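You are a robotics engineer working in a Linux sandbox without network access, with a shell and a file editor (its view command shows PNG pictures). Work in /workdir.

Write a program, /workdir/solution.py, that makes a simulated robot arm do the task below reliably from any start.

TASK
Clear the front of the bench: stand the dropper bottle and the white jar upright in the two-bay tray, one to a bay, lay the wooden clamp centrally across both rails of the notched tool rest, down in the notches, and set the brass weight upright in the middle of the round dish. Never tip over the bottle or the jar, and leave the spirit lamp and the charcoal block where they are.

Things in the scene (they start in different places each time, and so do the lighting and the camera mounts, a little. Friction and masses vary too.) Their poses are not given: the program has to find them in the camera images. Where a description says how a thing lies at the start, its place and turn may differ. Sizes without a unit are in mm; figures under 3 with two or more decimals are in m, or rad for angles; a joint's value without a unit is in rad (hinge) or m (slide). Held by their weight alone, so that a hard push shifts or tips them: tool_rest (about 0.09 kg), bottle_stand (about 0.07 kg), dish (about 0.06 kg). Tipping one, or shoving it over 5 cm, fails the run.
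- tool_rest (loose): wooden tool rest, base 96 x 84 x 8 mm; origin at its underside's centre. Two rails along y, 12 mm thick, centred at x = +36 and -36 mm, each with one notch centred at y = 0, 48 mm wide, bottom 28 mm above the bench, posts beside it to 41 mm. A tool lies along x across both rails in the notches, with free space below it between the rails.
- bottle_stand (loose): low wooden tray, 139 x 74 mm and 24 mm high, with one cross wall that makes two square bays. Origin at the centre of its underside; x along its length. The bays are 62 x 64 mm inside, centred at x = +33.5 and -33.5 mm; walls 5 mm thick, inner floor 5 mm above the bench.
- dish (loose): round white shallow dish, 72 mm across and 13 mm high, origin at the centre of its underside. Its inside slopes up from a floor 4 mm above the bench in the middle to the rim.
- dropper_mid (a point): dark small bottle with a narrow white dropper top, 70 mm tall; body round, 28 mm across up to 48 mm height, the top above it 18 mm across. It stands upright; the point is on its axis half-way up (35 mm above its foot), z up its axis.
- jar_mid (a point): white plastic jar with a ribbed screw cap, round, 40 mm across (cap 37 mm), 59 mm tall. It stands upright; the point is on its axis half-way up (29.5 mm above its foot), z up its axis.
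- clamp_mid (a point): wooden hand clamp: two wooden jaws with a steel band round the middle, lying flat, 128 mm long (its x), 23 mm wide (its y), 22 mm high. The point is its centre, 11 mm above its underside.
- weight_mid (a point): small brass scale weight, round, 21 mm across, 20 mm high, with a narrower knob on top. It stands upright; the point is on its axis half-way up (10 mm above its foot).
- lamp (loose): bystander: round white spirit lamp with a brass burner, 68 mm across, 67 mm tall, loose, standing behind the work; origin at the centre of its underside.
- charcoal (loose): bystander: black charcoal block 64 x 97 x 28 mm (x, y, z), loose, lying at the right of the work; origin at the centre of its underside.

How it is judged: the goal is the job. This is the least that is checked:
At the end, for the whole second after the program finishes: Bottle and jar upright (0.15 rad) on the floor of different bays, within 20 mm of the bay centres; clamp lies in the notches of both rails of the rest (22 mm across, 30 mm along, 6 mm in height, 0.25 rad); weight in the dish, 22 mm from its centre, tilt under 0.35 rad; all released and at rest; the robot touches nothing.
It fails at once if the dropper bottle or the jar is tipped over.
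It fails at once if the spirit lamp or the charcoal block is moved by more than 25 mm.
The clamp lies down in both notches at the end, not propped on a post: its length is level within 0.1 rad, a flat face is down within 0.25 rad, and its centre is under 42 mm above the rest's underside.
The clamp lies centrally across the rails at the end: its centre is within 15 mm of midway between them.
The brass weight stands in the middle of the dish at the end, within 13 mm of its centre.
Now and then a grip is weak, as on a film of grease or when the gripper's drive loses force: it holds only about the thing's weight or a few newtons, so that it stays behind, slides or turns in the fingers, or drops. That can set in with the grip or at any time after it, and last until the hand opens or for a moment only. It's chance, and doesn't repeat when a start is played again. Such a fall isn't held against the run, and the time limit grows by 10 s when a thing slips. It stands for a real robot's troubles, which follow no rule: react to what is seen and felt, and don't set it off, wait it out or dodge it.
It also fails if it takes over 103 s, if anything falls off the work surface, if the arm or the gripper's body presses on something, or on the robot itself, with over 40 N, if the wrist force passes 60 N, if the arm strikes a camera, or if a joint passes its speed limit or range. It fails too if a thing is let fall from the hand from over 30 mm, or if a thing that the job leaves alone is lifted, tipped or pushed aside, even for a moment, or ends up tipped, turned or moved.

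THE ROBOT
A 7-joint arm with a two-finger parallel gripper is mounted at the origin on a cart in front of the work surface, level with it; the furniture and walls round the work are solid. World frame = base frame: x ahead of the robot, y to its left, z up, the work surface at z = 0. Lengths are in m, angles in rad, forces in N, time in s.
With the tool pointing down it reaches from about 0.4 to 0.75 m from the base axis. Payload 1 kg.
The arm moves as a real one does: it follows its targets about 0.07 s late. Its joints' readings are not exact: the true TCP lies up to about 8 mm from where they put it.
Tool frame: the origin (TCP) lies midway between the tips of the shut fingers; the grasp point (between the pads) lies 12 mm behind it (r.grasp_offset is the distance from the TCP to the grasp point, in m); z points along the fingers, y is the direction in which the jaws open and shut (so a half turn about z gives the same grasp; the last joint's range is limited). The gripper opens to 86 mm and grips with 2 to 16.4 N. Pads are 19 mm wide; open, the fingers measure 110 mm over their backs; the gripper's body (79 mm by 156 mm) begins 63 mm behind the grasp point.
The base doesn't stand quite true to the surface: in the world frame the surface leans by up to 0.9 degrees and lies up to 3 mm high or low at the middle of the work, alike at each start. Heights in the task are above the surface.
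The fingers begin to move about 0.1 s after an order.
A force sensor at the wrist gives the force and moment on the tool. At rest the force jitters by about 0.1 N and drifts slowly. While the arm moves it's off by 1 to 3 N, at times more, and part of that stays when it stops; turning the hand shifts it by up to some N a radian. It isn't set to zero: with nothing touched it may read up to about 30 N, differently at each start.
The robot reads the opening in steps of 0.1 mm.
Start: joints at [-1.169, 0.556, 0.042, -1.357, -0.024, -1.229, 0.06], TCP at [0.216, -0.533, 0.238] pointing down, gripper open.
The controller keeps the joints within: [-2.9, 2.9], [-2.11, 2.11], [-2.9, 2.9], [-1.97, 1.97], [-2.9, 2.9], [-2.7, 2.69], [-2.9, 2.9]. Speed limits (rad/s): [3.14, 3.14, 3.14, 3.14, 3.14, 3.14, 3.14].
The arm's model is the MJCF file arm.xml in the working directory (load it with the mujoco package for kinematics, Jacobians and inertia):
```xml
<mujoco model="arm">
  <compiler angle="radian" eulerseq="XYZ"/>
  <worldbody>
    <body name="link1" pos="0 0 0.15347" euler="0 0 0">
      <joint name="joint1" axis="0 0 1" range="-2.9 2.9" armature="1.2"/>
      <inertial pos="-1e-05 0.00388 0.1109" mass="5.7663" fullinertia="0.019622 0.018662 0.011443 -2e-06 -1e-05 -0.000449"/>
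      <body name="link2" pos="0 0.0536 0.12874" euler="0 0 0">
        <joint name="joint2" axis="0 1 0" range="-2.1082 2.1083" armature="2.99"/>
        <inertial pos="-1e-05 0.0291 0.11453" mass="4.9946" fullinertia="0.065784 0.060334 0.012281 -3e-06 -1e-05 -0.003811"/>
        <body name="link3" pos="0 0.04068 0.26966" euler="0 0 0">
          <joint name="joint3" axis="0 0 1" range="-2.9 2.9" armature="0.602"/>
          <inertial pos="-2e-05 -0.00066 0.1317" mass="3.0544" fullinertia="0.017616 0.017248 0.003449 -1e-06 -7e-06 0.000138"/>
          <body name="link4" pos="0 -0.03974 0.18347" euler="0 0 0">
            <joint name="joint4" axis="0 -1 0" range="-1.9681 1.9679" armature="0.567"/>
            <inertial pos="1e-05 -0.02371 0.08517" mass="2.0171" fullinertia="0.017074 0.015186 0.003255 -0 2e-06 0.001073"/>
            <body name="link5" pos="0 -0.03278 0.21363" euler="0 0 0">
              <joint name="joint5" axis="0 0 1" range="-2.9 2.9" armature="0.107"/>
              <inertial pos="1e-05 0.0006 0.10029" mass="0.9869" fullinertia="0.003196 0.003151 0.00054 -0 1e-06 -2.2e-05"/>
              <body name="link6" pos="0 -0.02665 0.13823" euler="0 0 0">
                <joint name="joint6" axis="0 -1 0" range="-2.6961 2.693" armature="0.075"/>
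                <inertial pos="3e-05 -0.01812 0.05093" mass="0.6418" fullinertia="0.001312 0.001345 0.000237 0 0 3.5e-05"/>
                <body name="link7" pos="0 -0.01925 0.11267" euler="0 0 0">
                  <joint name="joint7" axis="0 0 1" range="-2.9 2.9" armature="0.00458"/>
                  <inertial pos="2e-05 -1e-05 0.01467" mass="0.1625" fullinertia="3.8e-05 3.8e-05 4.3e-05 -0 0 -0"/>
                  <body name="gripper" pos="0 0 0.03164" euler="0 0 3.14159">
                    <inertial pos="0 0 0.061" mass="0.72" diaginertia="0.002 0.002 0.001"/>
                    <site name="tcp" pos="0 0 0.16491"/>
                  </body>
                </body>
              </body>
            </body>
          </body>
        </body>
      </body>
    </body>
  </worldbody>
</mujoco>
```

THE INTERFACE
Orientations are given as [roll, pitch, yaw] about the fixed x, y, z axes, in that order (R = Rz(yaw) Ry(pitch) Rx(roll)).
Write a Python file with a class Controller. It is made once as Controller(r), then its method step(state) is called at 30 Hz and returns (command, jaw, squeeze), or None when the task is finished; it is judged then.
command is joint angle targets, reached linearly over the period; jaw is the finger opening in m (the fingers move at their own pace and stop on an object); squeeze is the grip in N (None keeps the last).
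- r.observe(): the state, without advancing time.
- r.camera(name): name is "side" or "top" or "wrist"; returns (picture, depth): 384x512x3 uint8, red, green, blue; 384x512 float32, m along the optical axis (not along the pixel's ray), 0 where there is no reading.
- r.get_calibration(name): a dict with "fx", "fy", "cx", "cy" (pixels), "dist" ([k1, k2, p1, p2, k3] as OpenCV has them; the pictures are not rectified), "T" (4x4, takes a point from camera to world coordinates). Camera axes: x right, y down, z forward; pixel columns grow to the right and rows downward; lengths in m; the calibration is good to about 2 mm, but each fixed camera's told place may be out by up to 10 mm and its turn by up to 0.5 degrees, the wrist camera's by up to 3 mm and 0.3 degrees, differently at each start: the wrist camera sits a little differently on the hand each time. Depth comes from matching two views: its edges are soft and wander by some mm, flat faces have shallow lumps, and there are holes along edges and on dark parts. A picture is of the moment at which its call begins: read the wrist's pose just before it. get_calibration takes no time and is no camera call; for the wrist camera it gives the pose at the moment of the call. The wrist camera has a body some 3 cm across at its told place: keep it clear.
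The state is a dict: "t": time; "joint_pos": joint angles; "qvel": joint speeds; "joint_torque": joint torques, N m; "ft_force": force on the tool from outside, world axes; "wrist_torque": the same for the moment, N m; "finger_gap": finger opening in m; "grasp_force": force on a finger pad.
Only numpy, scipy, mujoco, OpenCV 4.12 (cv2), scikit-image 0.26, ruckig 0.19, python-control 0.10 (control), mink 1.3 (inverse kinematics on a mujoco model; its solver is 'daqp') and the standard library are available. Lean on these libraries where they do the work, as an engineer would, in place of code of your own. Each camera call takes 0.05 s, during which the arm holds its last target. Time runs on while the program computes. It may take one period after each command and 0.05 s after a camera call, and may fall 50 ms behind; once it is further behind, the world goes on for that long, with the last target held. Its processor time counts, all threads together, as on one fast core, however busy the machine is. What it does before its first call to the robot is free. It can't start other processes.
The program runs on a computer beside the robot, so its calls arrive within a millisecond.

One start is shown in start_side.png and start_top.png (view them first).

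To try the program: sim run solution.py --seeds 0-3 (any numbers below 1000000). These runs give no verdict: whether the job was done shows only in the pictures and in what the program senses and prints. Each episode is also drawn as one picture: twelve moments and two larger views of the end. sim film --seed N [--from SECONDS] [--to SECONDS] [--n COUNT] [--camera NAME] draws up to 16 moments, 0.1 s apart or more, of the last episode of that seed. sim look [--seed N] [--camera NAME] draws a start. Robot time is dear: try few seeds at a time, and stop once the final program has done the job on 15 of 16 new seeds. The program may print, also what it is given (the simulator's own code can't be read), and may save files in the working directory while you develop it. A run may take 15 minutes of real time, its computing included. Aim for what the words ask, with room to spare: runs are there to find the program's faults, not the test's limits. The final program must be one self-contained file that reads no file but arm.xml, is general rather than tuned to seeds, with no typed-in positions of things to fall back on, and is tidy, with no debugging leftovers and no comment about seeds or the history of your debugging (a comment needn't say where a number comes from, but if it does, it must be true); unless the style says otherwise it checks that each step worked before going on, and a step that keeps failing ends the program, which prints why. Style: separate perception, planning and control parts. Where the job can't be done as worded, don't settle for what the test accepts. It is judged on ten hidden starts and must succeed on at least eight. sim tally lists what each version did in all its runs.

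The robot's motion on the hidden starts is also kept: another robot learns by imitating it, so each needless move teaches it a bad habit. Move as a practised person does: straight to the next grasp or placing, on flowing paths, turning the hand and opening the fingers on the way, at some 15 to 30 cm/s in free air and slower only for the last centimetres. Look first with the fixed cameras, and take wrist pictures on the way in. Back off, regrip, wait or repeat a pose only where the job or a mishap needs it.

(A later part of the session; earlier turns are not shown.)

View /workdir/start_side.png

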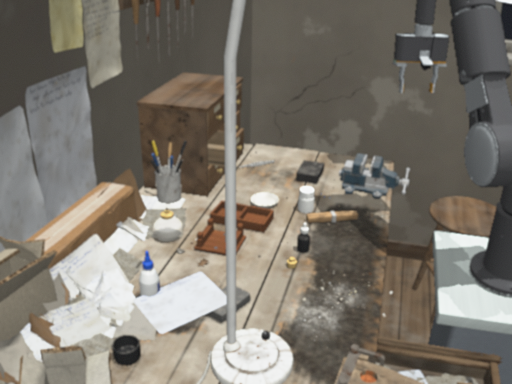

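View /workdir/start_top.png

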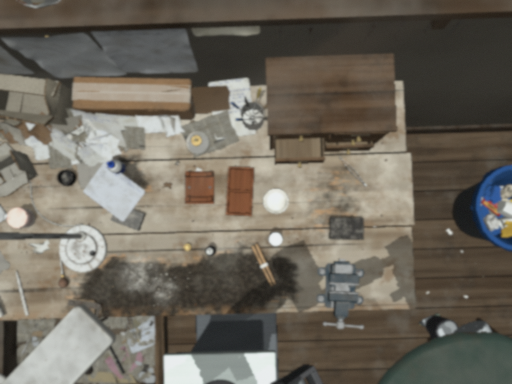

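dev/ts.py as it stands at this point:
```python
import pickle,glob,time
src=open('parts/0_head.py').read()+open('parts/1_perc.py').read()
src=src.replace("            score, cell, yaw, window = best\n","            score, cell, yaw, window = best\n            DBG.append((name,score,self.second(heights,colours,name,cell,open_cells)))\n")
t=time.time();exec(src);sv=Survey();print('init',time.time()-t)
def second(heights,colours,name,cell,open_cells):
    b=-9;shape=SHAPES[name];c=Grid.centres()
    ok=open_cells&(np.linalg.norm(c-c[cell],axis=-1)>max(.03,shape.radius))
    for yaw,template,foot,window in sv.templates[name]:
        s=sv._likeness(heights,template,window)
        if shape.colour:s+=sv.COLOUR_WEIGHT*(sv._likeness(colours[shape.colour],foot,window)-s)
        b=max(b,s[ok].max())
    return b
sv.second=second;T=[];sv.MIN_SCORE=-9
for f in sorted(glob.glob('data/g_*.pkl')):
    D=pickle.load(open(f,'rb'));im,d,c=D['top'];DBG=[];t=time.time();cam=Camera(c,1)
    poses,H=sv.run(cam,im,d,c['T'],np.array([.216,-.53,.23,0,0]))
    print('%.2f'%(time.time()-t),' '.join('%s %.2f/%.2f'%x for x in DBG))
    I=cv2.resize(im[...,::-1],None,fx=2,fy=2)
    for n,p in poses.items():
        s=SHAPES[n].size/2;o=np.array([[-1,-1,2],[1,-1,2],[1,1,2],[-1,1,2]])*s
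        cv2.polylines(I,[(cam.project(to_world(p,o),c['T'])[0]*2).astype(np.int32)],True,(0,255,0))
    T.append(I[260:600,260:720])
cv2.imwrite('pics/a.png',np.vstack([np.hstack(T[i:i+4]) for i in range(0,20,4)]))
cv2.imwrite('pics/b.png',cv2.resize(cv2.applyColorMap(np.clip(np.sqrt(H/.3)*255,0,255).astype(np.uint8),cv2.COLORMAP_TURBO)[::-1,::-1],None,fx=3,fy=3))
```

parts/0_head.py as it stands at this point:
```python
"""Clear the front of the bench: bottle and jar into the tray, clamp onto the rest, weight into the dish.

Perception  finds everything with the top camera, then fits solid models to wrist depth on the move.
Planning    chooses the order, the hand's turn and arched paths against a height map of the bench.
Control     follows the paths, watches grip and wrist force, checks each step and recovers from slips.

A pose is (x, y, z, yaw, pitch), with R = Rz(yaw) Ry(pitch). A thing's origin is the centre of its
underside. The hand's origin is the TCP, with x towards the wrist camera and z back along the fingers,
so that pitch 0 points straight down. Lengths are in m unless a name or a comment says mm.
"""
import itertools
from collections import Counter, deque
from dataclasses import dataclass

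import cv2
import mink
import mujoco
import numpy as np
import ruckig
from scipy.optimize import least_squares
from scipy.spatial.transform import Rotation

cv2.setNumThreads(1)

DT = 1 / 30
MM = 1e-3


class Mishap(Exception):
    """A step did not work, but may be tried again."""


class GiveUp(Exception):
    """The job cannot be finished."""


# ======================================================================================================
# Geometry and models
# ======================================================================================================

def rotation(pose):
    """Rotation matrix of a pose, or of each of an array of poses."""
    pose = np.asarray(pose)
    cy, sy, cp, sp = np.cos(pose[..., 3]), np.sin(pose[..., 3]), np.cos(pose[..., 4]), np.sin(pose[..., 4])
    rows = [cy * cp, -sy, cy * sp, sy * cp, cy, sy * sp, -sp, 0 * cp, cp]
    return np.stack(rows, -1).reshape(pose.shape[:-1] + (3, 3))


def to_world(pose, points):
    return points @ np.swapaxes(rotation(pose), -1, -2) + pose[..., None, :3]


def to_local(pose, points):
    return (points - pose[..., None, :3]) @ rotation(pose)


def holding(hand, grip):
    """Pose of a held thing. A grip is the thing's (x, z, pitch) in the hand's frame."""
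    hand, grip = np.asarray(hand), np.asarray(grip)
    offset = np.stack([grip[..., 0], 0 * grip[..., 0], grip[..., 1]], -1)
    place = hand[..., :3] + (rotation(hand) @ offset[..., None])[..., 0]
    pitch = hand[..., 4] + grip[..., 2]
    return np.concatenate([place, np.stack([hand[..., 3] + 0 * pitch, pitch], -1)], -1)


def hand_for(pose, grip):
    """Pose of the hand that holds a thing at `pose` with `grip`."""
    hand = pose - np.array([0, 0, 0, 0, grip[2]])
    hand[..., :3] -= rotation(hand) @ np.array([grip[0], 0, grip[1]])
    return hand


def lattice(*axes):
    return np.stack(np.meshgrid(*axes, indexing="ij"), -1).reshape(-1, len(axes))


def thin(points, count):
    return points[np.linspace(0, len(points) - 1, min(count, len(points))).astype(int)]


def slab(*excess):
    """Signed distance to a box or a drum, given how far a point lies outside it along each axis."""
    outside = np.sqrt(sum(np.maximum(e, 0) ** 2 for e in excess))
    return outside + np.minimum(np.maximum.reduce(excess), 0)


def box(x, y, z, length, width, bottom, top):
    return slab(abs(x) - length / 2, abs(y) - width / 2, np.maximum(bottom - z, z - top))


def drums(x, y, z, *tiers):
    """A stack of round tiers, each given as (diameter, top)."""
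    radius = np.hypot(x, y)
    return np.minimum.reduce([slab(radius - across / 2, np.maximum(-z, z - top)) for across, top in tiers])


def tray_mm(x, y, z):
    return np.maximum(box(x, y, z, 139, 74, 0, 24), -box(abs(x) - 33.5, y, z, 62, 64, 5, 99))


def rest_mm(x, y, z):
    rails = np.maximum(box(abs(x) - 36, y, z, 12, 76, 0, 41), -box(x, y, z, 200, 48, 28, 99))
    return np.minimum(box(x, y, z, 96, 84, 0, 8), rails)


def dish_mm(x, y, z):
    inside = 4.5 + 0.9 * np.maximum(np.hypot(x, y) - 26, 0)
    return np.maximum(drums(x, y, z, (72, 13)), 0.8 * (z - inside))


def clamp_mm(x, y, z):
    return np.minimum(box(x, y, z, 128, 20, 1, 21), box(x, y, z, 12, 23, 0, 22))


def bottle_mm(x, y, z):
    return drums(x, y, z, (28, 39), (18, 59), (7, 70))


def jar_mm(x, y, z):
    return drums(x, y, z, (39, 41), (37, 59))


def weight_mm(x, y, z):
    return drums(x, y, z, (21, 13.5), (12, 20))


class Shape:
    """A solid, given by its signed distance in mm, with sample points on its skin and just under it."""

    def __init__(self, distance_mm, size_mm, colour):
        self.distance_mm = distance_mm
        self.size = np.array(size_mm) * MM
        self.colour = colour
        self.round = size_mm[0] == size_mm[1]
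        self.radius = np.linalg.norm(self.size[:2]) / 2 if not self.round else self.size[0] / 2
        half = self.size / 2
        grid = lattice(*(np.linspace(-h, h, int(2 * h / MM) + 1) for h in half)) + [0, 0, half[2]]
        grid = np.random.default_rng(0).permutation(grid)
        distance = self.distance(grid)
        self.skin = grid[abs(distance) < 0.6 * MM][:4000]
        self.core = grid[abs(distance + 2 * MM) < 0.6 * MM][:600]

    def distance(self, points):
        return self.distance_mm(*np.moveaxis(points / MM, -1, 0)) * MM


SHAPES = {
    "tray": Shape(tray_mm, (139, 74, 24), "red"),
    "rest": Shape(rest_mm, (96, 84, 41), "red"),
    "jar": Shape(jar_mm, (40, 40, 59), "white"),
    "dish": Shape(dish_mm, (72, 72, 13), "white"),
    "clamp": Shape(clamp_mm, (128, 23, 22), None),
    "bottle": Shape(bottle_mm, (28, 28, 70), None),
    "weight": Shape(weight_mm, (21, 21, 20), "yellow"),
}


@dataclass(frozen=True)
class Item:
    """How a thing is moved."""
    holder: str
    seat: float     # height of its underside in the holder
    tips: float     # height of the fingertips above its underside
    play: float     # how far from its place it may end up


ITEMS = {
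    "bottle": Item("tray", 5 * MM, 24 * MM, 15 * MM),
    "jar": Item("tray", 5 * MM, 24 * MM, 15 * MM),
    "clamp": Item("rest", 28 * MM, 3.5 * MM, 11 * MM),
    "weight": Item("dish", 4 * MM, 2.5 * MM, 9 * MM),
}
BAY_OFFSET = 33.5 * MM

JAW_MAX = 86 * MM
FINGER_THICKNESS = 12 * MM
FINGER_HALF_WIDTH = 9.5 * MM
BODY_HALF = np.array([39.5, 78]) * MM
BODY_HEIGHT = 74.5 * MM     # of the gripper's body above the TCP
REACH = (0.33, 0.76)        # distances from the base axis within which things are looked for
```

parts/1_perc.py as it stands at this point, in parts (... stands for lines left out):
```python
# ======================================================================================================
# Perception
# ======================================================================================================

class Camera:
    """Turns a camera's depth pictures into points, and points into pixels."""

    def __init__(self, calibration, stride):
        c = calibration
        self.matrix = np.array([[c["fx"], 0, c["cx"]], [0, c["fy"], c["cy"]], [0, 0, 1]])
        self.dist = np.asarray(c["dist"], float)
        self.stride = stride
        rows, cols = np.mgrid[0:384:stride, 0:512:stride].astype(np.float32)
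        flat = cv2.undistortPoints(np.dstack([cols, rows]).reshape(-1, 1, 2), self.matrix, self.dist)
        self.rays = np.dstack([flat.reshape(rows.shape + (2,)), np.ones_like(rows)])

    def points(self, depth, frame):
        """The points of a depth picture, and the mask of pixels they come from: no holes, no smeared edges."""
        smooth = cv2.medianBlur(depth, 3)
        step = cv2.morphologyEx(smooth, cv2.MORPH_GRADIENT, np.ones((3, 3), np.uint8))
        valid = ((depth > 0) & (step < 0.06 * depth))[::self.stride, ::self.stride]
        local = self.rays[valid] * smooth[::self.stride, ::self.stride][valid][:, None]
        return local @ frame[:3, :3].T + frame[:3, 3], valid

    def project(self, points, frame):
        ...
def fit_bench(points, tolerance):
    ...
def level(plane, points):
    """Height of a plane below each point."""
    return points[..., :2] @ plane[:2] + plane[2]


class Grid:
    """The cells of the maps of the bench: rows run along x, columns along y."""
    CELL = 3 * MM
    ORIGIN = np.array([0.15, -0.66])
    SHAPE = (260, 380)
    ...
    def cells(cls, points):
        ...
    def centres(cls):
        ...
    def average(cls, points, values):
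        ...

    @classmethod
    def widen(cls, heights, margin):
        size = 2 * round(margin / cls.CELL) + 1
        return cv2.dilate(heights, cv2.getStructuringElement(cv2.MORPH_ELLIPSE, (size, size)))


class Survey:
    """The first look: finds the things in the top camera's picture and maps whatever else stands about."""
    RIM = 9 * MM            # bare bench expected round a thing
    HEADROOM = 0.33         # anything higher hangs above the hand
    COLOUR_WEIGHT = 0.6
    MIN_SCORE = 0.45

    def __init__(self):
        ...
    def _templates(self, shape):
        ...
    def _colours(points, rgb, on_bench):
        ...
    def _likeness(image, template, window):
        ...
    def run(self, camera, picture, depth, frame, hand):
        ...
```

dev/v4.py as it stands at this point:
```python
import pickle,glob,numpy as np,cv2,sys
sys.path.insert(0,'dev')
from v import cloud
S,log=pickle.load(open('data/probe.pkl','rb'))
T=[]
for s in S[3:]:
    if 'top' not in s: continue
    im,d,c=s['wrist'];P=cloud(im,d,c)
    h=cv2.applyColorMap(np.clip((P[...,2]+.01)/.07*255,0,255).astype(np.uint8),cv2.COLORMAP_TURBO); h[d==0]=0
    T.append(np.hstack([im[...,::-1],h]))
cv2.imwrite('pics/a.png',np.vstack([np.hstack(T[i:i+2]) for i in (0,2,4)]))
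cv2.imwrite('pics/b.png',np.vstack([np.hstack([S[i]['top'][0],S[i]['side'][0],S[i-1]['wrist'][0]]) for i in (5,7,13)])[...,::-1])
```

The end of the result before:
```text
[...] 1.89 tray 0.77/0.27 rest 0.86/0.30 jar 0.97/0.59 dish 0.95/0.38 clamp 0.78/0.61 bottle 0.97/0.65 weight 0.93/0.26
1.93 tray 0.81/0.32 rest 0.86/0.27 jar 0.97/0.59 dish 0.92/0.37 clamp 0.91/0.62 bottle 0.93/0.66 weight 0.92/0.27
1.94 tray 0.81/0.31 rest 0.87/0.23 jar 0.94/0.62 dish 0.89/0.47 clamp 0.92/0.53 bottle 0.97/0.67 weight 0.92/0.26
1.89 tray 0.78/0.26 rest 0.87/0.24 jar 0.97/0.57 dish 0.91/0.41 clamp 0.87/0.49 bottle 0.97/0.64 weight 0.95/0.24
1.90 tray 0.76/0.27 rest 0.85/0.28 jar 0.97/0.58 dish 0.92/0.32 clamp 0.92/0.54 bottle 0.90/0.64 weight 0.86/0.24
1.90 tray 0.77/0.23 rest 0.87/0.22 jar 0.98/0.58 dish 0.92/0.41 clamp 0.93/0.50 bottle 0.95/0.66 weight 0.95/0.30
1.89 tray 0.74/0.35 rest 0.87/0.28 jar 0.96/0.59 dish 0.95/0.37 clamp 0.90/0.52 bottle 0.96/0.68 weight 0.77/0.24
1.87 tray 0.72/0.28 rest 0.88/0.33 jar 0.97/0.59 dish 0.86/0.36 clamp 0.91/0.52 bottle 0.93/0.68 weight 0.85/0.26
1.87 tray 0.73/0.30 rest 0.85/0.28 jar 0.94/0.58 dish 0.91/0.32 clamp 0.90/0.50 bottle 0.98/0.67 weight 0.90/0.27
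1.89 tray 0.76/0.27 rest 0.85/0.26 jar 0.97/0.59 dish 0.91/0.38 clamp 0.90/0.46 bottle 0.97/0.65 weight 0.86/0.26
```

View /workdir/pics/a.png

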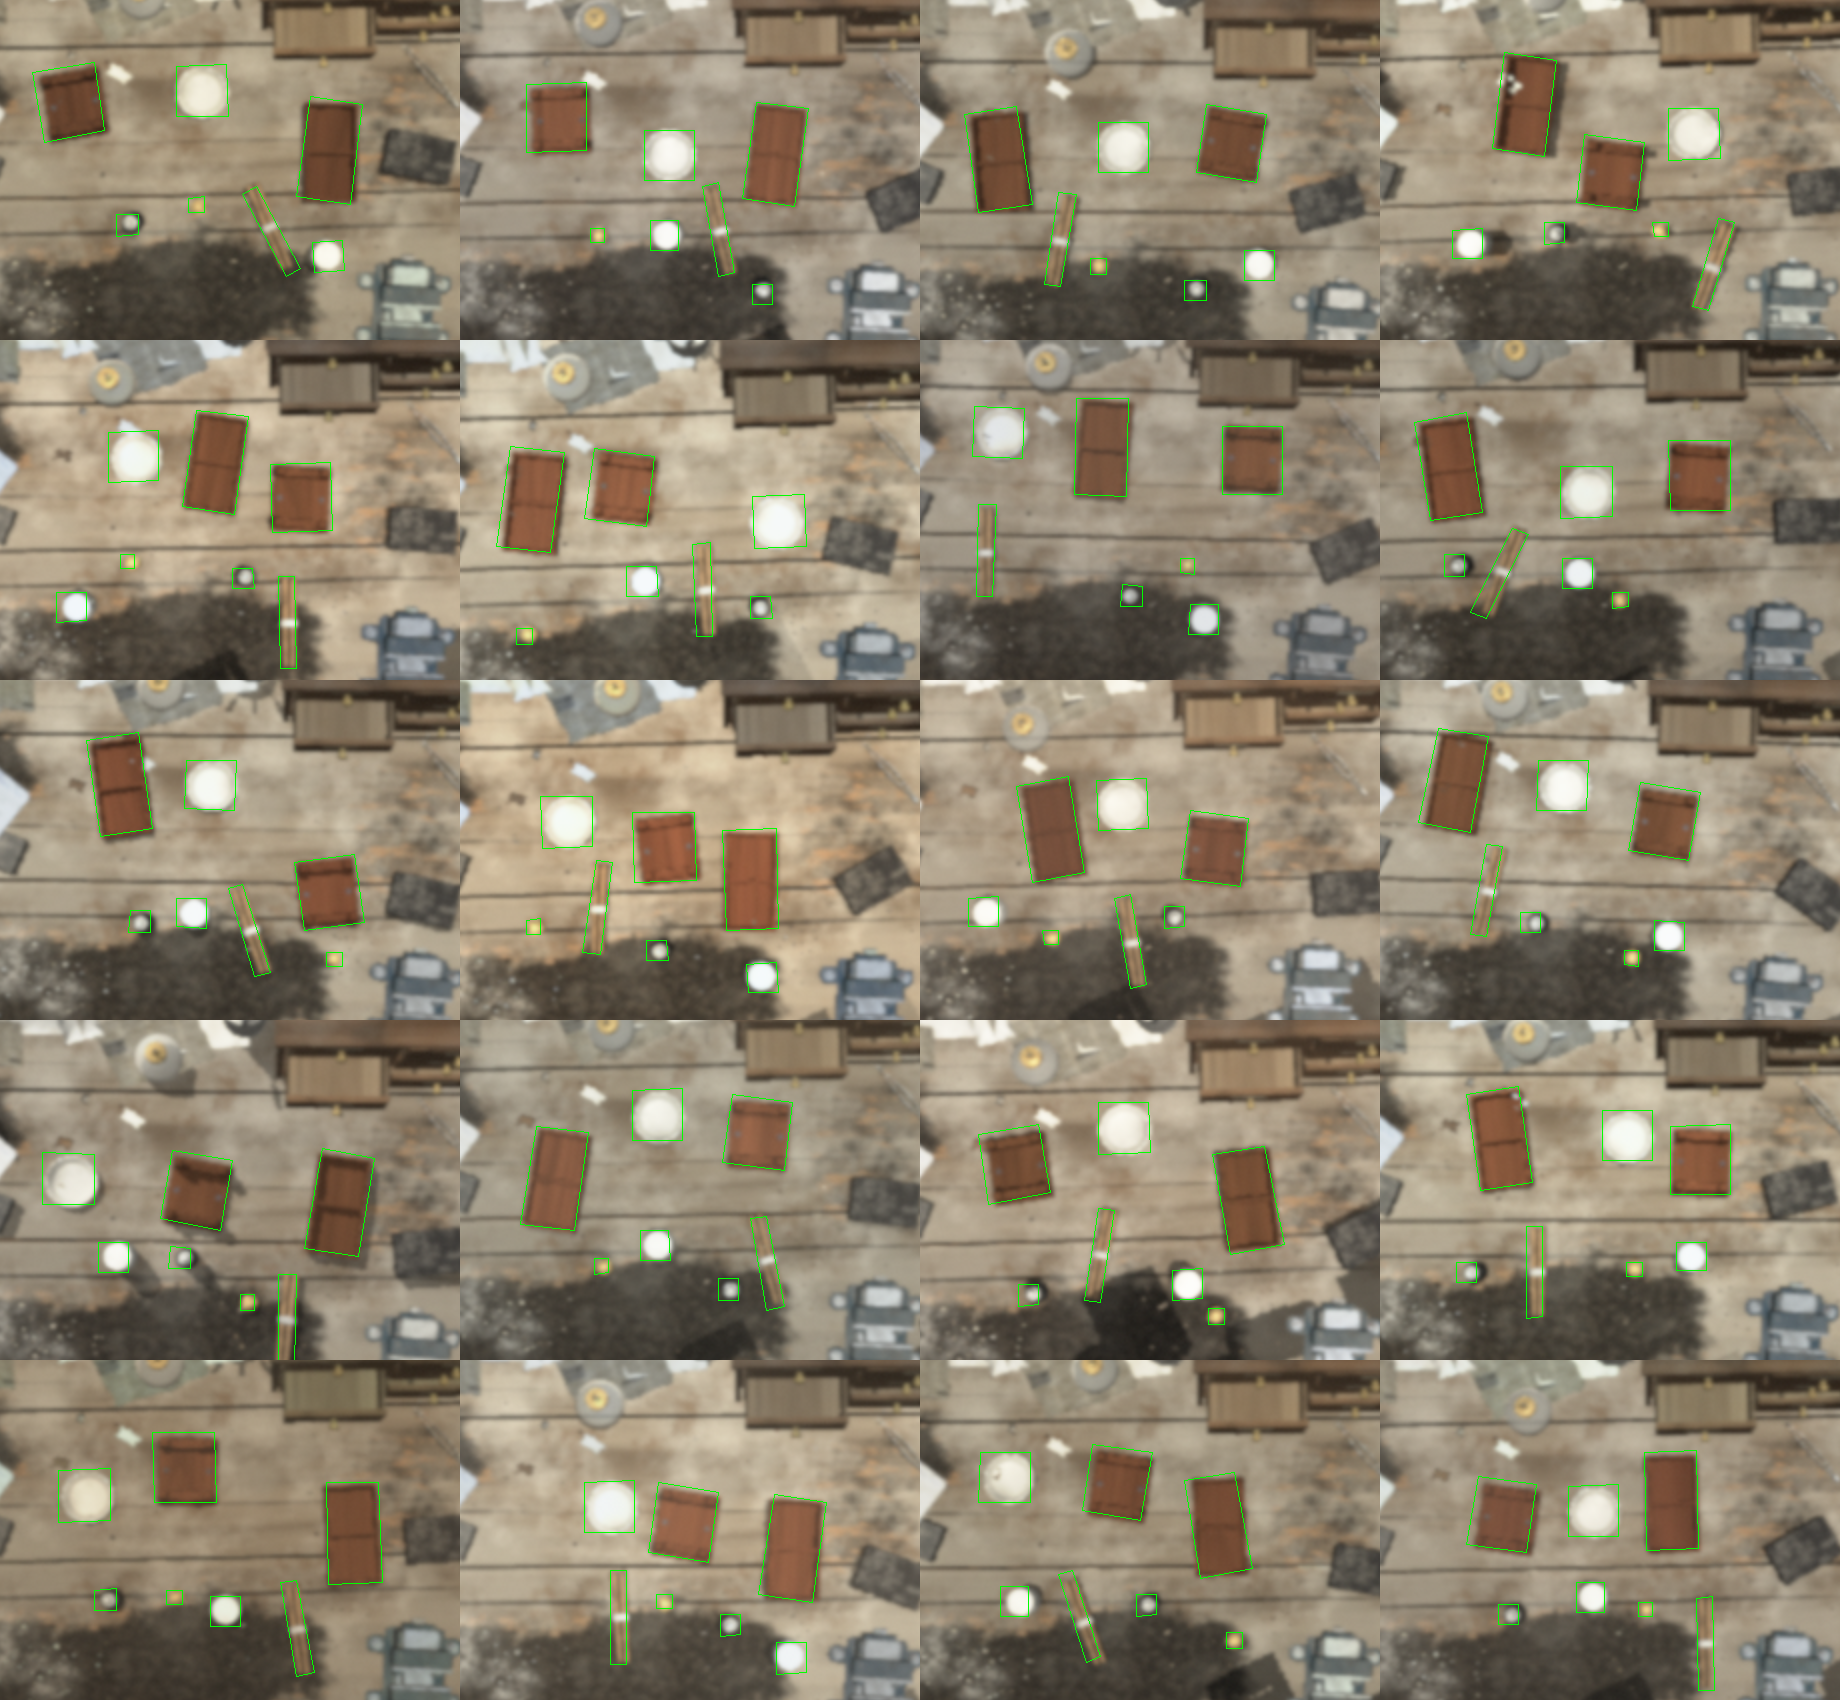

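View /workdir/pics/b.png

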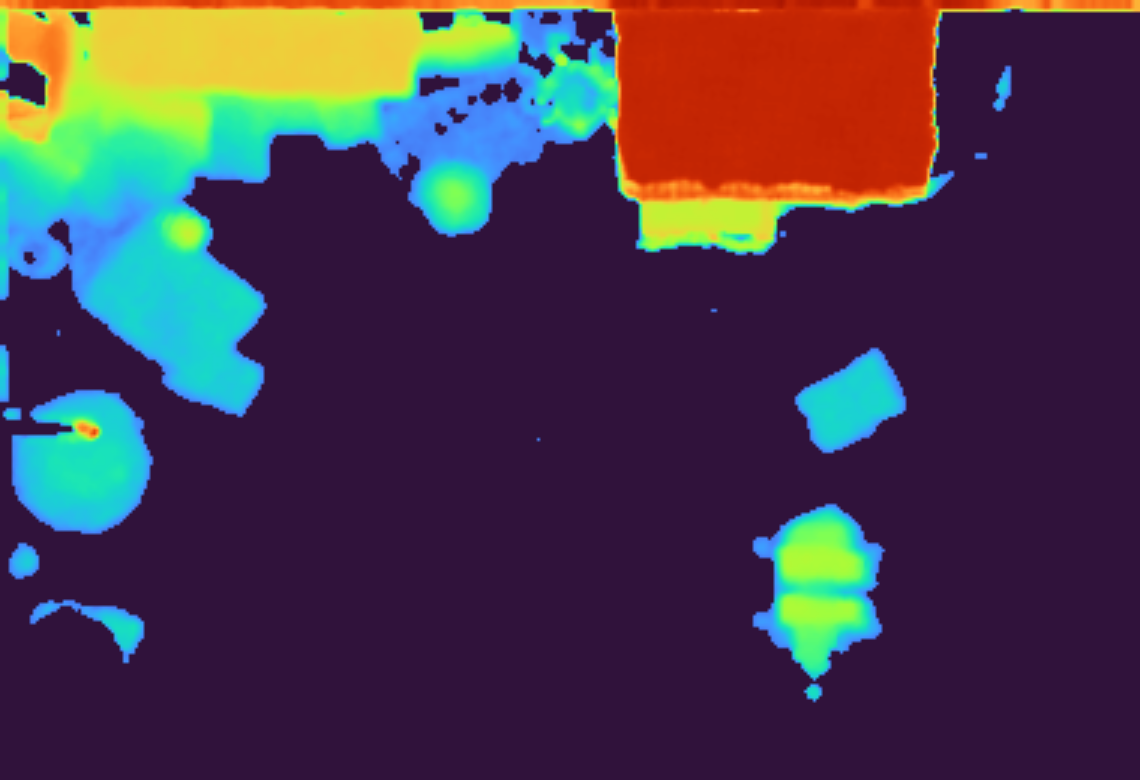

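```bash
cd /workdir; python - <<'E'
h=open('parts/0_head.py').read()
h=h.replace("from scipy.optimize","from scipy import fft, ndimage\nfrom scipy.optimize").replace("from scipy.spatial.transform import Rotation\n","")
h=h.replace('(40, 40, 59), "white"','(40, 40, 59), None')
open('parts/0_head.py','w').write(h)
p=open('parts/1_perc.py').read()
p=p.replace("SHAPE = (260, 380)","SHAPE = (256, 384)")
p=p.replace("def __init__(self, calibration, stride):","def __init__(self, calibration, stride, max_step):").replace("self.stride = stride\n","self.stride = stride\n        self.max_step = max_step    # between neighbouring pixels, as a share of the depth\n").replace("step < 0.06 * depth","step < self.max_step * depth")
p=p[:p.index("class Survey")]+'''def within_reach(points):
    distance = np.hypot(points[..., 0], points[..., 1])
    return (distance > REACH[0]) & (distance < REACH[1]) & (points[..., 0] > abs(points[..., 1]))


class Survey:
    """The first look: finds the things in the top camera's picture and maps whatever else stands about.

    Each thing is matched against maps of height and colour. The score is 1 where the maps equal its
    template and 0 where they are blank.
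    """
    RIM = 9 * MM            # bare bench expected round a thing
    HEADROOM = 0.33         # anything higher hangs above the hand
    COLOUR_SHARE = 0.55
    MIN_SCORE = 0.25

    def __init__(self):
        self.centres = Grid.centres()
        self.templates = {name: [self._template(shape, yaw) for yaw in self._yaws(shape)]
                          for name, shape in SHAPES.items()}

    @staticmethod
    def _yaws(shape):
        return [0.0] if shape.round else np.arange(-np.pi / 2, np.pi / 2, np.pi / 20)

    def _template(self, shape, yaw):
        """The cells a thing covers, and the spectra to multiply with those of each map and of its square."""
        reach = int((shape.radius + self.RIM) / Grid.CELL) + 1
        skin = to_world(np.array([0, 0, 0, yaw, 0]), shape.skin)
        fine = np.zeros((3 * (2 * reach + 1),) * 2, np.float32)
        np.maximum.at(fine, tuple(np.rint(3 * skin[:, :2] / Grid.CELL).astype(int).T + 3 * reach + 1), skin[:, 2])
        fine = cv2.morphologyEx(fine, cv2.MORPH_CLOSE, np.ones((5, 5), np.uint8))
        heights, foot = (cv2.GaussianBlur(a.astype(np.float32), (0, 0), 4)[1::3, 1::3] for a in (fine, fine > 0))
        window = Grid.widen((foot > 0.5).astype(np.float32), self.RIM)
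        layers = [(heights, 1.0)]
        if shape.colour:
            layers = [(heights, 1 - self.COLOUR_SHARE), (foot, self.COLOUR_SHARE)]
        spectra = []
        for template, share in layers:
            scale = share / (template ** 2 * window).sum()
            for kernel in (2 * scale * template * window, -scale * window):
                padded = np.zeros(Grid.SHAPE, np.float32)
                padded[:len(kernel), :len(kernel)] = kernel
                spectra.append(fft.rfft2(np.roll(padded, -reach, (0, 1))).conj())
        return yaw, np.argwhere(window > 0) - reach, spectra

    @staticmethod
    def _colours(points, rgb, on_bench):
        """Maps, from 0 to 1, of how much whiter, redder and yellower than the bench each cell is."""
        r, g, b = np.log((rgb + 8.0) / (np.percentile(rgb[on_bench][::7], 65, axis=0) + 8.0)).T
        cues = {"white": (b - 0.12) / 0.15, "red": (r - g - 0.12) / 0.15,
                "yellow": np.minimum((g - b - 0.08) / 0.15, (g + 1.2) / 0.2)}
        return {name: Grid.average(points, np.clip(cue, 0, 1)) for name, cue in cues.items()}

    def _match(self, name, maps, vacant):
        """The best cell and yaw for a thing, and the cells it covers there."""
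        spectra = [fft.rfft2(power) for layer in maps for power in (layer, layer ** 2)]
        best_score, best = self.MIN_SCORE, None
        for yaw, cover, kernels in self.templates[name]:
            score = fft.irfft2(sum(s * k for s, k in zip(spectra, kernels)), Grid.SHAPE) * vacant
            cell = np.unravel_index(score.argmax(), Grid.SHAPE)
            if score[cell] > best_score:
                best_score, best = score[cell], (cell, yaw, tuple((cover + cell).T))
        if best is None:
            raise GiveUp(f"the top camera does not show the {name}")
        return best

    def run(self, camera, picture, depth, frame, hand):
        """Returns the pose of each thing, and the height map of everything else."""
        points, valid = camera.points(depth, frame)
        on_hand = (np.hypot(*(points[:, :2] - hand[:2]).T) < 0.14) & (points[:, 2] > hand[2] - 0.03)
        keep = (points[:, 2] > -0.04) & (points[:, 2] < self.HEADROOM) & ~on_hand
        points, rgb = points[keep], picture[valid][keep]
        in_reach = within_reach(points)
        plane = fit_bench(points[in_reach], 4 * MM)
        if plane is None:
            raise GiveUp("the top camera does not show the bench")
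        points[:, 2] -= level(plane, points)
        heights = Grid.average(points, np.maximum(points[:, 2], -3 * MM))
        colours = self._colours(points, rgb, in_reach & (abs(points[:, 2]) < 4 * MM))
        vacant = within_reach(self.centres)
        poses = {}
        for name, shape in SHAPES.items():
            maps = [heights, colours[shape.colour]] if shape.colour else [heights]
            cell, yaw, covered = self._match(name, maps, vacant)
            poses[name] = np.array([*self.centres[cell], 0, yaw, 0])
            for layer in (heights, *colours.values(), vacant):
                layer[covered] = 0
        return poses, np.where(heights > 7 * MM, heights, 0).astype(np.float32)


def mount_error(points, gap):
    """How far the wrist camera's told place is out, from where it sees the open fingers (hand frame).

    The marks are the fingers' front faces, the pads' inner faces and the ledges above the pads.
    """
    ledge_height = 29.8 * MM
    x, y, z = points[(abs(points[:, 0]) < 0.02) & (abs(abs(points[:, 1]) - gap / 2) < 0.015)].T
    marks = []
    for side in (-1, 1):
        front = x[(y * side > 0) & (z > 0.01) & (z < 0.06)]
        if len(front) < 50:
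            return np.zeros(3)
        front = np.percentile(front, 85)
        middle = (y * side > 0) & (abs(x - front + 9 * MM) < 6 * MM)
        pad = y[middle & (z > 8 * MM) & (z < 22 * MM)]
        if len(pad) < 5:
            return np.zeros(3)
        pad = np.median(pad)
        ledge = z[middle & (abs(z - ledge_height) < 6 * MM) & (abs(y - pad - side * 1.5 * MM) < 0.7 * MM)]
        marks.append([front, pad, np.percentile(ledge, 70) if len(ledge) > 2 else ledge_height])
    return np.clip(np.mean(marks, 0) - [FINGER_HALF_WIDTH, 0, ledge_height], -3 * MM, 3 * MM)


def offsets(x=0.0, y=0.0, z=0.0, yaw=0.0, pitch=0.0):
    """A lattice of pose changes, up to the given size either way along each axis."""
    steps = (4 * MM, 4 * MM, 4 * MM, 0.1, 0.15)
    return lattice(*(step * np.arange(-round(span / step), round(span / step) + 1)
                     for span, step in zip((x, y, z, yaw, pitch), steps)))


def agreement(shape, poses, points):
    """For each pose, about how many of the points lie on the shape's skin."""
    distance = shape.distance(to_local(poses, points).astype(np.float32))
    return np.exp(-(distance / (3 * MM)) ** 2).sum(-1)


def refine(shape, pose, points, free):
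    """The pose near the given one that fits the points best, changed only along the `free` axes."""
    points = thin(points[abs(shape.distance(to_local(pose, points))) < 6 * MM], 500)
    if len(points) < 15:
        return pose
    basis = np.diag([MM, MM, MM, MM / shape.radius, MM / (shape.size.max() / 2)])[list(free)]

    def misfit(change):
        distance = shape.distance(to_local(pose + change @ basis, points)) / MM
        return np.concatenate([distance, 0.2 * change], -1)

    def slope(change):
        nudge = 0.2 * np.eye(len(free))
        return (misfit(change + nudge) - misfit(change - nudge)).T / 0.4

    solution = least_squares(misfit, np.zeros(len(free)), slope, loss="cauchy", x_scale=4.0, max_nfev=15, ftol=1e-3)
    return pose + solution.x @ basis


class View:
    """The points of a wrist picture that may belong to a thing, in the frame in which `frame` is given."""

    def __init__(self, camera, depth, frame, points):
        self.camera, self.depth, self.frame, self.points = camera, depth, frame, points

    def share_seen(self, shape, pose):
        """How much of a thing the picture confirms; 0 if the camera looks through where it should be."""
        core = to_world(pose, shape.core)
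        pixels, expected = self.camera.project(core, self.frame)
        inside = ((pixels >= 0) & (pixels < self.depth.shape[::-1])).all(1)
        core, expected = core[inside], expected[inside]
        measured = self.depth[pixels[inside, 1], pixels[inside, 0]]
        eye = self.frame[:3, 3]
        hits = eye + (core - eye) * (measured / expected)[:, None]
        through = measured > expected + 1.5 * MM
        confirmed = (abs(shape.distance(to_local(pose, hits))) < 3 * MM) & ~through
        return confirmed.sum() / len(shape.core) if through.sum() < 0.25 * confirmed.sum() else 0.0

    def near(self, shape, pose, margin):
        """The points within `margin` of a thing, and their indices."""
        reach = np.linalg.norm(shape.size * [0.5, 0.5, 1]) + margin
        index = np.flatnonzero((abs(self.points[:, :2] - pose[:2]) < reach).all(1))
        index = index[shape.distance(to_local(pose, self.points[index])) < margin]
        return self.points[index], index

    def without(self, poses):
        """The same view less the points that the things at these poses account for."""
        keep = np.ones(len(self.points), bool)
        for name, pose in poses.items():
            keep[self.near(SHAPES[name], pose, 3 * MM)[1]] = False
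        return View(self.camera, self.depth, self.frame, self.points[keep])

    def locate(self, shape, guess, changes, free, least_seen):
        """The pose of a thing that is within `changes` of the guess, or None if it is not seen there."""
        span = abs(changes).max(0)
        points, _ = self.near(shape, guess, span[:3].max() + span[3:].max() * shape.size.max() / 2 + 6 * MM)
        if len(points) < 15:
            return None
        starts = guess + changes
        pose = refine(shape, starts[agreement(shape, starts, thin(points, 160)).argmax()], points, free)
        return pose if self.share_seen(shape, pose) >= least_seen else None

    def search(self, shape):
        """The pose of a thing that may lie anywhere in the view, in any attitude; None if it is not there."""
        occupied = np.zeros(Grid.SHAPE, bool)
        occupied[Grid.cells(self.points)] = True
        labels = ndimage.label(ndimage.binary_dilation(occupied))[0][Grid.cells(self.points)]
        if shape.round:
            turns = [(0, 0), *itertools.product(np.arange(12) * np.pi / 6, (0.5, 1.05, np.pi / 2))]
        else:
            turns = list(itertools.product(np.arange(20) * np.pi / 20, (-0.3, 0, 0.3)))
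        turns = np.c_[np.zeros((len(turns), 3)), turns]
        middles = rotation(turns)[..., 2] * shape.size[2] / 2
        shifts = offsets(4 * MM, 4 * MM, 4 * MM) * 1.3
        best_share, best = 0.4, None
        for label, count in Counter(labels).most_common(3):
            if count < 20:
                break
            points = self.points[labels == label]
            low, high = np.percentile(points, (3, 97), axis=0)
            starts = turns.copy()
            starts[:, :3] = np.r_[(low + high)[:2] / 2, high[2]] - middles
            starts[:, 2] -= [(to_world(turn, shape.skin)[:, 2].max() - mid[2]) for turn, mid in zip(turns, middles)]
            starts = starts[:, None] + shifts
            scores = agreement(shape, starts.reshape(-1, 5), thin(points, 120)).reshape(len(turns), -1)
            for turn in np.argsort(-scores.max(1))[:5]:
                pose = starts[turn, scores[turn].argmax()]
                for _ in range(2):
                    pose = refine(shape, pose, points, range(5))
                share = min(self.share_seen(shape, pose), 0.6) / 0.6 * agreement(shape, pose, points) / count
                if share > best_share:
                    best_share, best = share, pose
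        return best


class WristCamera:
    """Splits each wrist picture into a view of the bench and a view of what is between the fingers."""

    def __init__(self, calibration, hand_frame, depth, gap):
        self.camera = Camera(calibration, 2, 0.06)
        self.mount = np.linalg.inv(hand_frame) @ calibration["T"]
        self.mount[:3, 3] -= mount_error(Camera(calibration, 1, 0.06).points(depth, self.mount)[0], gap)

    def views(self, depth, hand_frame, gap):
        """Returns the bench's plane (None if unseen), the view in the world and the view in the hand."""
        local, _ = self.camera.points(depth, self.mount)
        x, y, z = local.T
        finger = (abs(x) < FINGER_HALF_WIDTH + 3 * MM) & (abs(abs(y) - gap / 2 - 7 * MM) < 9 * MM) & (z > -3 * MM)
        body = (abs(x) < BODY_HALF[0]) & (z > BODY_HEIGHT - 4 * MM)
        local = local[~finger & ~body]
        points = local @ hand_frame[:3, :3].T + hand_frame[:3, 3]
        plane = fit_bench(points, 1.2 * MM)
        raised = points[:, 2] > (3 * MM if plane is None else 3 * MM + level(plane, points))
        between = abs(local[:, 1]) < 25 * MM
        return (plane, View(self.camera, depth, hand_frame @ self.mount, points[raised]),
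                View(self.camera, depth, self.mount, local[raised & between]))


class World:
    """What is known of the bench: where each thing is, and how high everything else stands."""

    def __init__(self, poses, clutter):
        self.poses = poses
        self.surveyed = dict(poses)
        self.surveyed_clutter = self.clutter = clutter
        self.errors = {}            # the survey's error at each thing that the wrist camera has found
        self.plane = np.zeros(3)

    def confirmed(self, name):
        return name in self.errors

    def update(self, view, name, least_seen=0.25):
        """Refits a thing that stands on the bench near its last known pose. Returns whether it was seen."""
        shape, guess = SHAPES[name], self.poses[name].copy()
        guess[2] = level(self.plane, guess)
        span = 4 * MM if self.confirmed(name) else 12 * MM if self.errors else 28 * MM
        free = (0, 1) if shape.round else (0, 1, 3)
        pose = view.locate(shape, guess, offsets(span, span), free, least_seen)
        if pose is None:
            return False
        self.poses[name] = pose
        if not self.confirmed(name):
            self.errors[name] = pose[:2] - self.surveyed[name][:2]
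            self._shift_survey(np.mean(list(self.errors.values()), 0))
        return True

    def _shift_survey(self, shift):
        self.clutter = np.roll(self.surveyed_clutter, np.rint(shift / Grid.CELL).astype(int), (0, 1))
        for name, pose in self.surveyed.items():
            if not self.confirmed(name):
                self.poses[name] = pose + np.r_[shift, level(self.plane, pose), 0, 0]

    def others(self, name):
        return {other: pose for other, pose in self.poses.items() if other != name}

    def strays(self, view, name):
        """The view less everything that is accounted for, except the named thing."""
        view = view.without(self.others(name))
        clutter = Grid.widen(self.clutter, 9 * MM)[Grid.cells(view.points)]
        height = view.points[:, 2] - level(self.plane, view.points)
        view.points = view.points[(height > 6 * MM) & ((clutter == 0) | (height > clutter + 8 * MM))]
        return view

    def heights(self, poses):
        """Map of the height above the bench of the clutter and of the things at these poses."""
        heights = self.clutter.copy()
        for name, pose in poses.items():
            skin = to_world(pose, SHAPES[name].skin)
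            np.maximum.at(heights, Grid.cells(skin), (skin[:, 2] - level(self.plane, skin)).astype(np.float32))
        return heights


'''
open('parts/1_perc.py','w').write(p)
E
cat > dev/ts.py <<'E'
import pickle,glob,time,sys
sys.path.insert(0,'dev')
src=open('parts/0_head.py').read()+open('parts/1_perc.py').read()
t=time.time();exec(src);sv=Survey();print('init',time.time()-t)
np.set_printoptions(precision=1,suppress=True,linewidth=170)
m=mujoco.MjModel.from_xml_path('arm.xml');dd=mujoco.MjData(m)
def fk(q):
    dd.qpos[:]=q;mujoco.mj_kinematics(m,dd);T=np.eye(4);T[:3,:3]=dd.site_xmat[0].reshape(3,3)*[1,-1,-1];T[:3,3]=dd.site_xpos[0];return T
om=sv._match
def mt(name,maps,vacant):
    r=om(name,maps,vacant)
    if DBG is not None:
        spectra = [fft.rfft2(power) for layer in maps for power in (layer, layer ** 2)]
        S=np.max([fft.irfft2(sum(s * k for s, k in zip(spectra, ks)), Grid.SHAPE) * vacant for _,_,ks in sv.templates[name]],0)
        a=S.max();S[np.linalg.norm(sv.centres-sv.centres[r[0]],axis=-1)<max(.03,SHAPES[name].radius)]=0
        DBG.append((name,a,S.max()))
    return r
sv._match=mt;E=[]
for f in sorted(glob.glob('data/g_*.pkl')):
    D=pickle.load(open(f,'rb'));im,d,c=D['top'];DBG=None;t=time.time();cam=Camera(c,1,.15)
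    sv.run(cam,im,d,c['T'],np.array([.216,-.53,.23,0,0]));t=time.time()-t;DBG=[]
    sv.run(cam,im,d,c['T'],np.array([.216,-.53,.23,0,0]))
    H=fk(D['st']['joint_pos']);t2=time.time();w=WristCamera(D['wrist'][2],H,D['wrist'][1],.0855);e=(w.mount-np.linalg.inv(H)@D['wrist'][2]['T'])[:3,3]*1e3;E.append(e)
    print('%.2f %.3f'%(t,time.time()-t2),' '.join('%s %.2f/%.2f'%x for x in DBG),e)
print(np.mean(E,0))
S,log=pickle.load(open('data/probe.pkl','rb'));s=S[0];im,d,c=s['top']
W=World(*sv.run(cam,im,d,c['T'],np.array([.216,-.53,.23,0,0])))
w=WristCamera(s['wrist'][2],fk(s['st']['joint_pos']),s['wrist'][1],.0855)
for s in S[2:]:
    t=time.time();pl,v,hv=w.views(s['wrist'][1],fk(s['st']['joint_pos']),s['st']['finger_gap']);W.plane=pl;print('--',fk(s['st']['joint_pos'])[:3,3]*1e3,'%.0f ms'%(1e3*(time.time()-t)),len(v.points))
    for n in SHAPES:
        t=time.time();ok=W.update(v,n);t=time.time()-t
        if ok:print('  ',n,W.poses[n]*1e3,'%.2f'%v.share_seen(SHAPES[n],W.poses[n]),'%.0f ms'%(1e3*t))
print({k:v*1e3 for k,v in W.errors.items()})
s=S[5];pl,v,hv=w.views(s['wrist'][1],fk(s['st']['joint_pos']),s['st']['finger_gap'])
for n in ITEMS:
    t=time.time();print(n,W.strays(v,n).search(SHAPES[n])*1e3,time.time()-t)
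E
OMP_NUM_THREADS=1 python dev/ts.py
```

```text
init 0.5656886100769043
0.07 0.028 tray 0.74/0.25 rest 0.87/0.32 jar 0.96/0.81 dish 0.91/0.48 clamp 0.85/0.54 bottle 0.97/0.66 weight 0.86/0.32 [ 0.5 -0.8  0.4]
0.07 0.023 tray 0.79/0.28 rest 0.89/0.30 jar 0.98/0.77 dish 0.92/0.35 clamp 0.93/0.55 bottle 0.95/0.66 weight 0.85/0.26 [-0.8  1.1 -0.5]
0.07 0.023 tray 0.73/0.19 rest 0.87/0.27 jar 0.96/0.72 dish 0.91/0.32 clamp 0.90/0.54 bottle 0.96/0.67 weight 0.86/0.29 [1.1 2.  0.1]
0.06 0.023 tray 0.78/0.24 rest 0.88/0.24 jar 0.88/0.76 dish 0.89/0.35 clamp 0.90/0.70 bottle 0.98/0.66 weight 0.90/0.29 [1.4 1.6 1. ]
0.06 0.023 tray 0.80/0.22 rest 0.87/0.26 jar 0.97/0.76 dish 0.94/0.47 clamp 0.91/0.55 bottle 0.91/0.67 weight 0.93/0.28 [-2.8  1.8  2. ]
0.06 0.023 tray 0.81/0.24 rest 0.85/0.23 jar 0.98/0.73 dish 0.93/0.36 clamp 0.90/0.63 bottle 0.93/0.65 weight 0.96/0.27 [-1.4  1.2  2.7]
0.06 0.023 tray 0.80/0.29 rest 0.74/0.23 jar 0.98/0.78 dish 0.89/0.39 clamp 0.91/0.53 bottle 0.93/0.65 weight 0.90/0.33 [-0.8  2.1 -1.8]
0.06 0.022 tray 0.79/0.20 rest 0.86/0.30 jar 0.97/0.75 dish 0.90/0.31 clamp 0.86/0.51 bottle 0.95/0.65 weight 0.93/0.29 [-0.5  0.3  0.2]
0.06 0.023 tray 0.76/0.21 rest 0.89/0.36 jar 0.96/0.80 dish 0.87/0.43 clamp 0.90/0.53 bottle 0.94/0.67 weight 0.90/0.32 [-0.4  2.1  0.6]
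0.07 0.023 tray 0.73/0.26 rest 0.87/0.28 jar 0.98/0.73 dish 0.96/0.39 clamp 0.90/0.58 bottle 0.98/0.67 weight 0.92/0.32 [-0.1  0.2  0.1]
0.07 0.023 tray 0.77/0.27 rest 0.87/0.30 jar 0.97/0.76 dish 0.95/0.38 clamp 0.78/0.61 bottle 0.97/0.65 weight 0.92/0.29 [ 0.9 -0.6  2. ]
0.06 0.023 tray 0.81/0.32 rest 0.86/0.27 jar 0.97/0.75 dish 0.91/0.37 clamp 0.91/0.62 bottle 0.93/0.66 weight 0.92/0.28 [-1.6  0.9 -0.9]
0.07 0.023 tray 0.81/0.31 rest 0.87/0.22 jar 0.96/0.71 dish 0.88/0.46 clamp 0.92/0.52 bottle 0.97/0.67 weight 0.90/0.29 [1.6 2.  1.7]
0.07 0.023 tray 0.78/0.25 rest 0.88/0.24 jar 0.98/0.73 dish 0.90/0.42 clamp 0.86/0.49 bottle 0.97/0.64 weight 0.95/0.27 [-0.9  2.6 -1.2]
0.07 0.023 tray 0.76/0.27 rest 0.85/0.28 jar 0.97/0.74 dish 0.91/0.33 clamp 0.92/0.50 bottle 0.90/0.64 weight 0.85/0.27 [0.5 1.7 0.2]
0.06 0.023 tray 0.77/0.22 rest 0.86/0.23 jar 0.98/0.75 dish 0.91/0.40 clamp 0.93/0.45 bottle 0.95/0.66 weight 0.94/0.31 [ 0.7  0.6 -1. ]
0.07 0.023 tray 0.74/0.36 rest 0.87/0.29 jar 0.97/0.75 dish 0.94/0.38 clamp 0.91/0.52 bottle 0.96/0.68 weight 0.77/0.27 [-2.6  0.8 -1.5]
0.07 0.023 tray 0.72/0.28 rest 0.89/0.35 jar 0.98/0.79 dish 0.85/0.36 clamp 0.91/0.52 bottle 0.93/0.68 weight 0.84/0.29 [-1.  -1.6 -0.8]
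0.07 0.023 tray 0.73/0.29 rest 0.86/0.29 jar 0.96/0.74 dish 0.91/0.32 clamp 0.89/0.50 bottle 0.98/0.67 weight 0.88/0.31 [ 0.7  1.4 -1.7]
0.06 0.022 tray 0.77/0.27 rest 0.86/0.26 jar 0.98/0.72 dish 0.91/0.38 clamp 0.89/0.45 bottle 0.97/0.65 weight 0.86/0.29 [ 0.1 -0.6  0.9]
[-0.3  0.9  0.1]
-- [ 364.9 -393.1  193.4] 3 ms 6496
   tray [ 558.2 -221.4   -0.2 -122.1    0. ] 0.62 6 ms
   clamp [ 449.5 -140.2   -1.1  208.7    0. ] 0.67 3 ms
-- [ 449.8 -200.6  160.1] 4 ms 10462
   tray [ 559.1 -222.9   -0.9 -120.8    0. ] 0.88 3 ms
   jar [449.9 -68.5  -1.9   0.    0. ] 0.99 2 ms
   dish [561.2 -71.1  -1.4   0.    0. ] 0.96 4 ms
   clamp [ 453.2 -141.2   -1.6  215.8    0. ] 0.86 2 ms
   bottle [ 371.  -199.6   -1.8    0.     0. ] 0.97 2 ms
   weight [448.9  31.5  -2.2   0.    0. ] 0.99 2 ms
-- [ 456.4 -153.1  140.5] 3 ms 10978
   tray [ 559.5 -222.6   -0.9 -124.8    0. ] 0.88 2 ms
   jar [449.6 -68.1  -2.    0.    0. ] 1.00 2 ms
   dish [561.4 -70.3  -1.5   0.    0. ] 0.98 2 ms
   clamp [ 452.7 -141.7   -1.7  206.7    0. ] 0.81 2 ms
   weight [449.4  30.4  -2.4   0.    0. ] 0.99 2 ms
-- [450.6 -99.8 110.3] 3 ms 10633
   tray [ 560.5 -222.8   -1.  -122.3    0. ] 0.78 2 ms
   jar [450.  -68.5  -2.1   0.    0. ] 1.00 3 ms
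   dish [562.  -70.7  -1.6   0.    0. ] 0.99 2 ms
   clamp [ 453.2 -142.    -1.8  211.4    0. ] 0.76 2 ms
   bottle [ 372.8 -199.7   -1.9    0.     0. ] 0.89 3 ms
   weight [449.4  30.7  -2.5   0.    0. ] 0.99 2 ms
-- [456.2 -64.2 109.9] 3 ms 10577
   tray [ 560.4 -222.8   -1.  -123.7    0. ] 0.82 2 ms
   rest [615.3  83.9  -2.1  30.3   0. ] 0.31 3 ms
   jar [450.4 -68.5  -2.1   0.    0. ] 1.00 2 ms
   dish [563.1 -70.8  -1.6   0.    0. ] 1.00 3 ms
   clamp [ 454.8 -143.5   -1.8  238.9    0. ] 0.77 3 ms
   bottle [ 373.1 -199.4   -1.9    0.     0. ] 0.93 2 ms
   weight [450.1  30.8  -2.6   0.    0. ] 1.00 2 ms
-- [459.9 -19.6 109.9] 4 ms 8878
   tray [ 560.8 -222.9   -1.  -124.7    0. ] 0.58 2 ms
   rest [615.7  84.3  -2.1  31.    0. ] 0.45 2 ms
   jar [451.  -68.7  -2.2   0.    0. ] 1.00 2 ms
   dish [563.5 -70.8  -1.7   0.    0. ] 1.00 2 ms
   clamp [ 455.  -143.3   -1.8  240.4    0. ] 0.82 2 ms
   bottle [ 373.5 -199.6   -2.     0.     0. ] 0.94 2 ms
   weight [449.9  30.2  -2.6   0.    0. ] 1.00 2 ms
-- [508.4 -47.9 106.5] 4 ms 11690
   tray [ 560.4 -223.6   -0.8 -127.7    0. ] 0.93 4 ms
   rest [615.5  83.3  -2.1  25.    0. ] 0.75 3 ms
   jar [450.8 -69.   -2.    0.    0. ] 0.46 2 ms
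   dish [563.1 -71.4  -1.6   0.    0. ] 0.99 2 ms
   clamp [ 454.5 -144.    -1.7  241.9    0. ] 0.78 2 ms
   bottle [ 372.9 -200.1   -1.7    0.     0. ] 0.81 2 ms
   weight [450.1  30.4  -2.5   0.    0. ] 0.99 2 ms
-- [569.4 -99.5 108.8] 4 ms 10362
   tray [ 559.4 -224.4   -0.7 -120.6    0. ] 0.99 4 ms
   rest [615.1  82.   -1.8  20.    0. ] 0.59 4 ms
   jar [450.5 -69.7  -2.    0.    0. ] 0.95 2 ms
   dish [561.5 -72.   -1.4   0.    0. ] 0.97 3 ms
   clamp [ 453.3 -143.5   -1.6  225.3    0. ] 0.57 2 ms
   weight [449.1  29.6  -2.4   0.    0. ] 1.00 2 ms
-- [ 577.3 -143.7  110.9] 4 ms 9827
   tray [ 558.9 -224.1   -0.7 -124.6    0. ] 0.99 2 ms
   dish [561.6 -72.3  -1.3   0.    0. ] 0.97 2 ms
   weight [449.1  29.2  -2.4   0.    0. ] 0.89 2 ms
-- [ 580.  -199.6  109.9] 4 ms 12860
   tray [ 558.2 -224.3   -0.7 -126.2    0. ] 0.88 2 ms
   jar [449.7 -69.6  -1.8   0.    0. ] 0.28 2 ms
   dish [561.3 -72.2  -1.3   0.    0. ] 0.94 2 ms
   weight [448.9  28.9  -2.2   0.    0. ] 0.73 2 ms
-- [ 598.8 -109.1  106.2] 4 ms 13025
   tray [ 559.6 -224.7   -0.7 -127.4    0. ] 0.91 3 ms
   rest [614.8  81.9  -1.8  18.1   0. ] 0.53 3 ms
   jar [450.1 -69.7  -2.    0.    0. ] 0.72 2 ms
   dish [561.5 -72.4  -1.4   0.    0. ] 0.98 2 ms
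   clamp [ 453.1 -143.4   -1.7  219.7    0. ] 0.72 2 ms
   weight [449.7  29.2  -2.5   0.    0. ] 1.00 2 ms
-- [600.4  18.5 109.7] 4 ms 8795
   tray [ 560.5 -224.9   -0.6 -126.3    0. ] 0.53 4 ms
   rest [615.6  81.8  -1.9  29.    0. ] 0.99 3 ms
   jar [451.5 -70.5  -2.2   0.    0. ] 0.39 2 ms
   dish [562.  -71.9  -1.4   0.    0. ] 0.79 2 ms
   clamp [ 455.6 -144.9   -1.8  231.2    0. ] 0.39 3 ms
   weight [451.   28.4  -2.8   0.    0. ] 0.99 2 ms
{'tray': array([-2.8,  3.6]), 'clamp': array([-6.5,  3.8]), 'jar': array([-0.1,  0.5]), 'dish': array([0.2, 0.9]), 'bottle': array([2. , 1.4]), 'weight': array([-1.1,  4.5]), 'rest': array([0.3, 2.9])}
bottle [ 372.8 -199.7   -2.7  -12.1    2.6] 0.04580855369567871
jar [ 450.7  -69.1   -1.4 -618.8  -26.8] 0.04203200340270996
clamp [ 453.7 -141.6   -2.7  204.    -6.4] 0.04437708854675293
weight [449.1  30.8  -2.2 112.6  17.7] 0.0305023193359375
```

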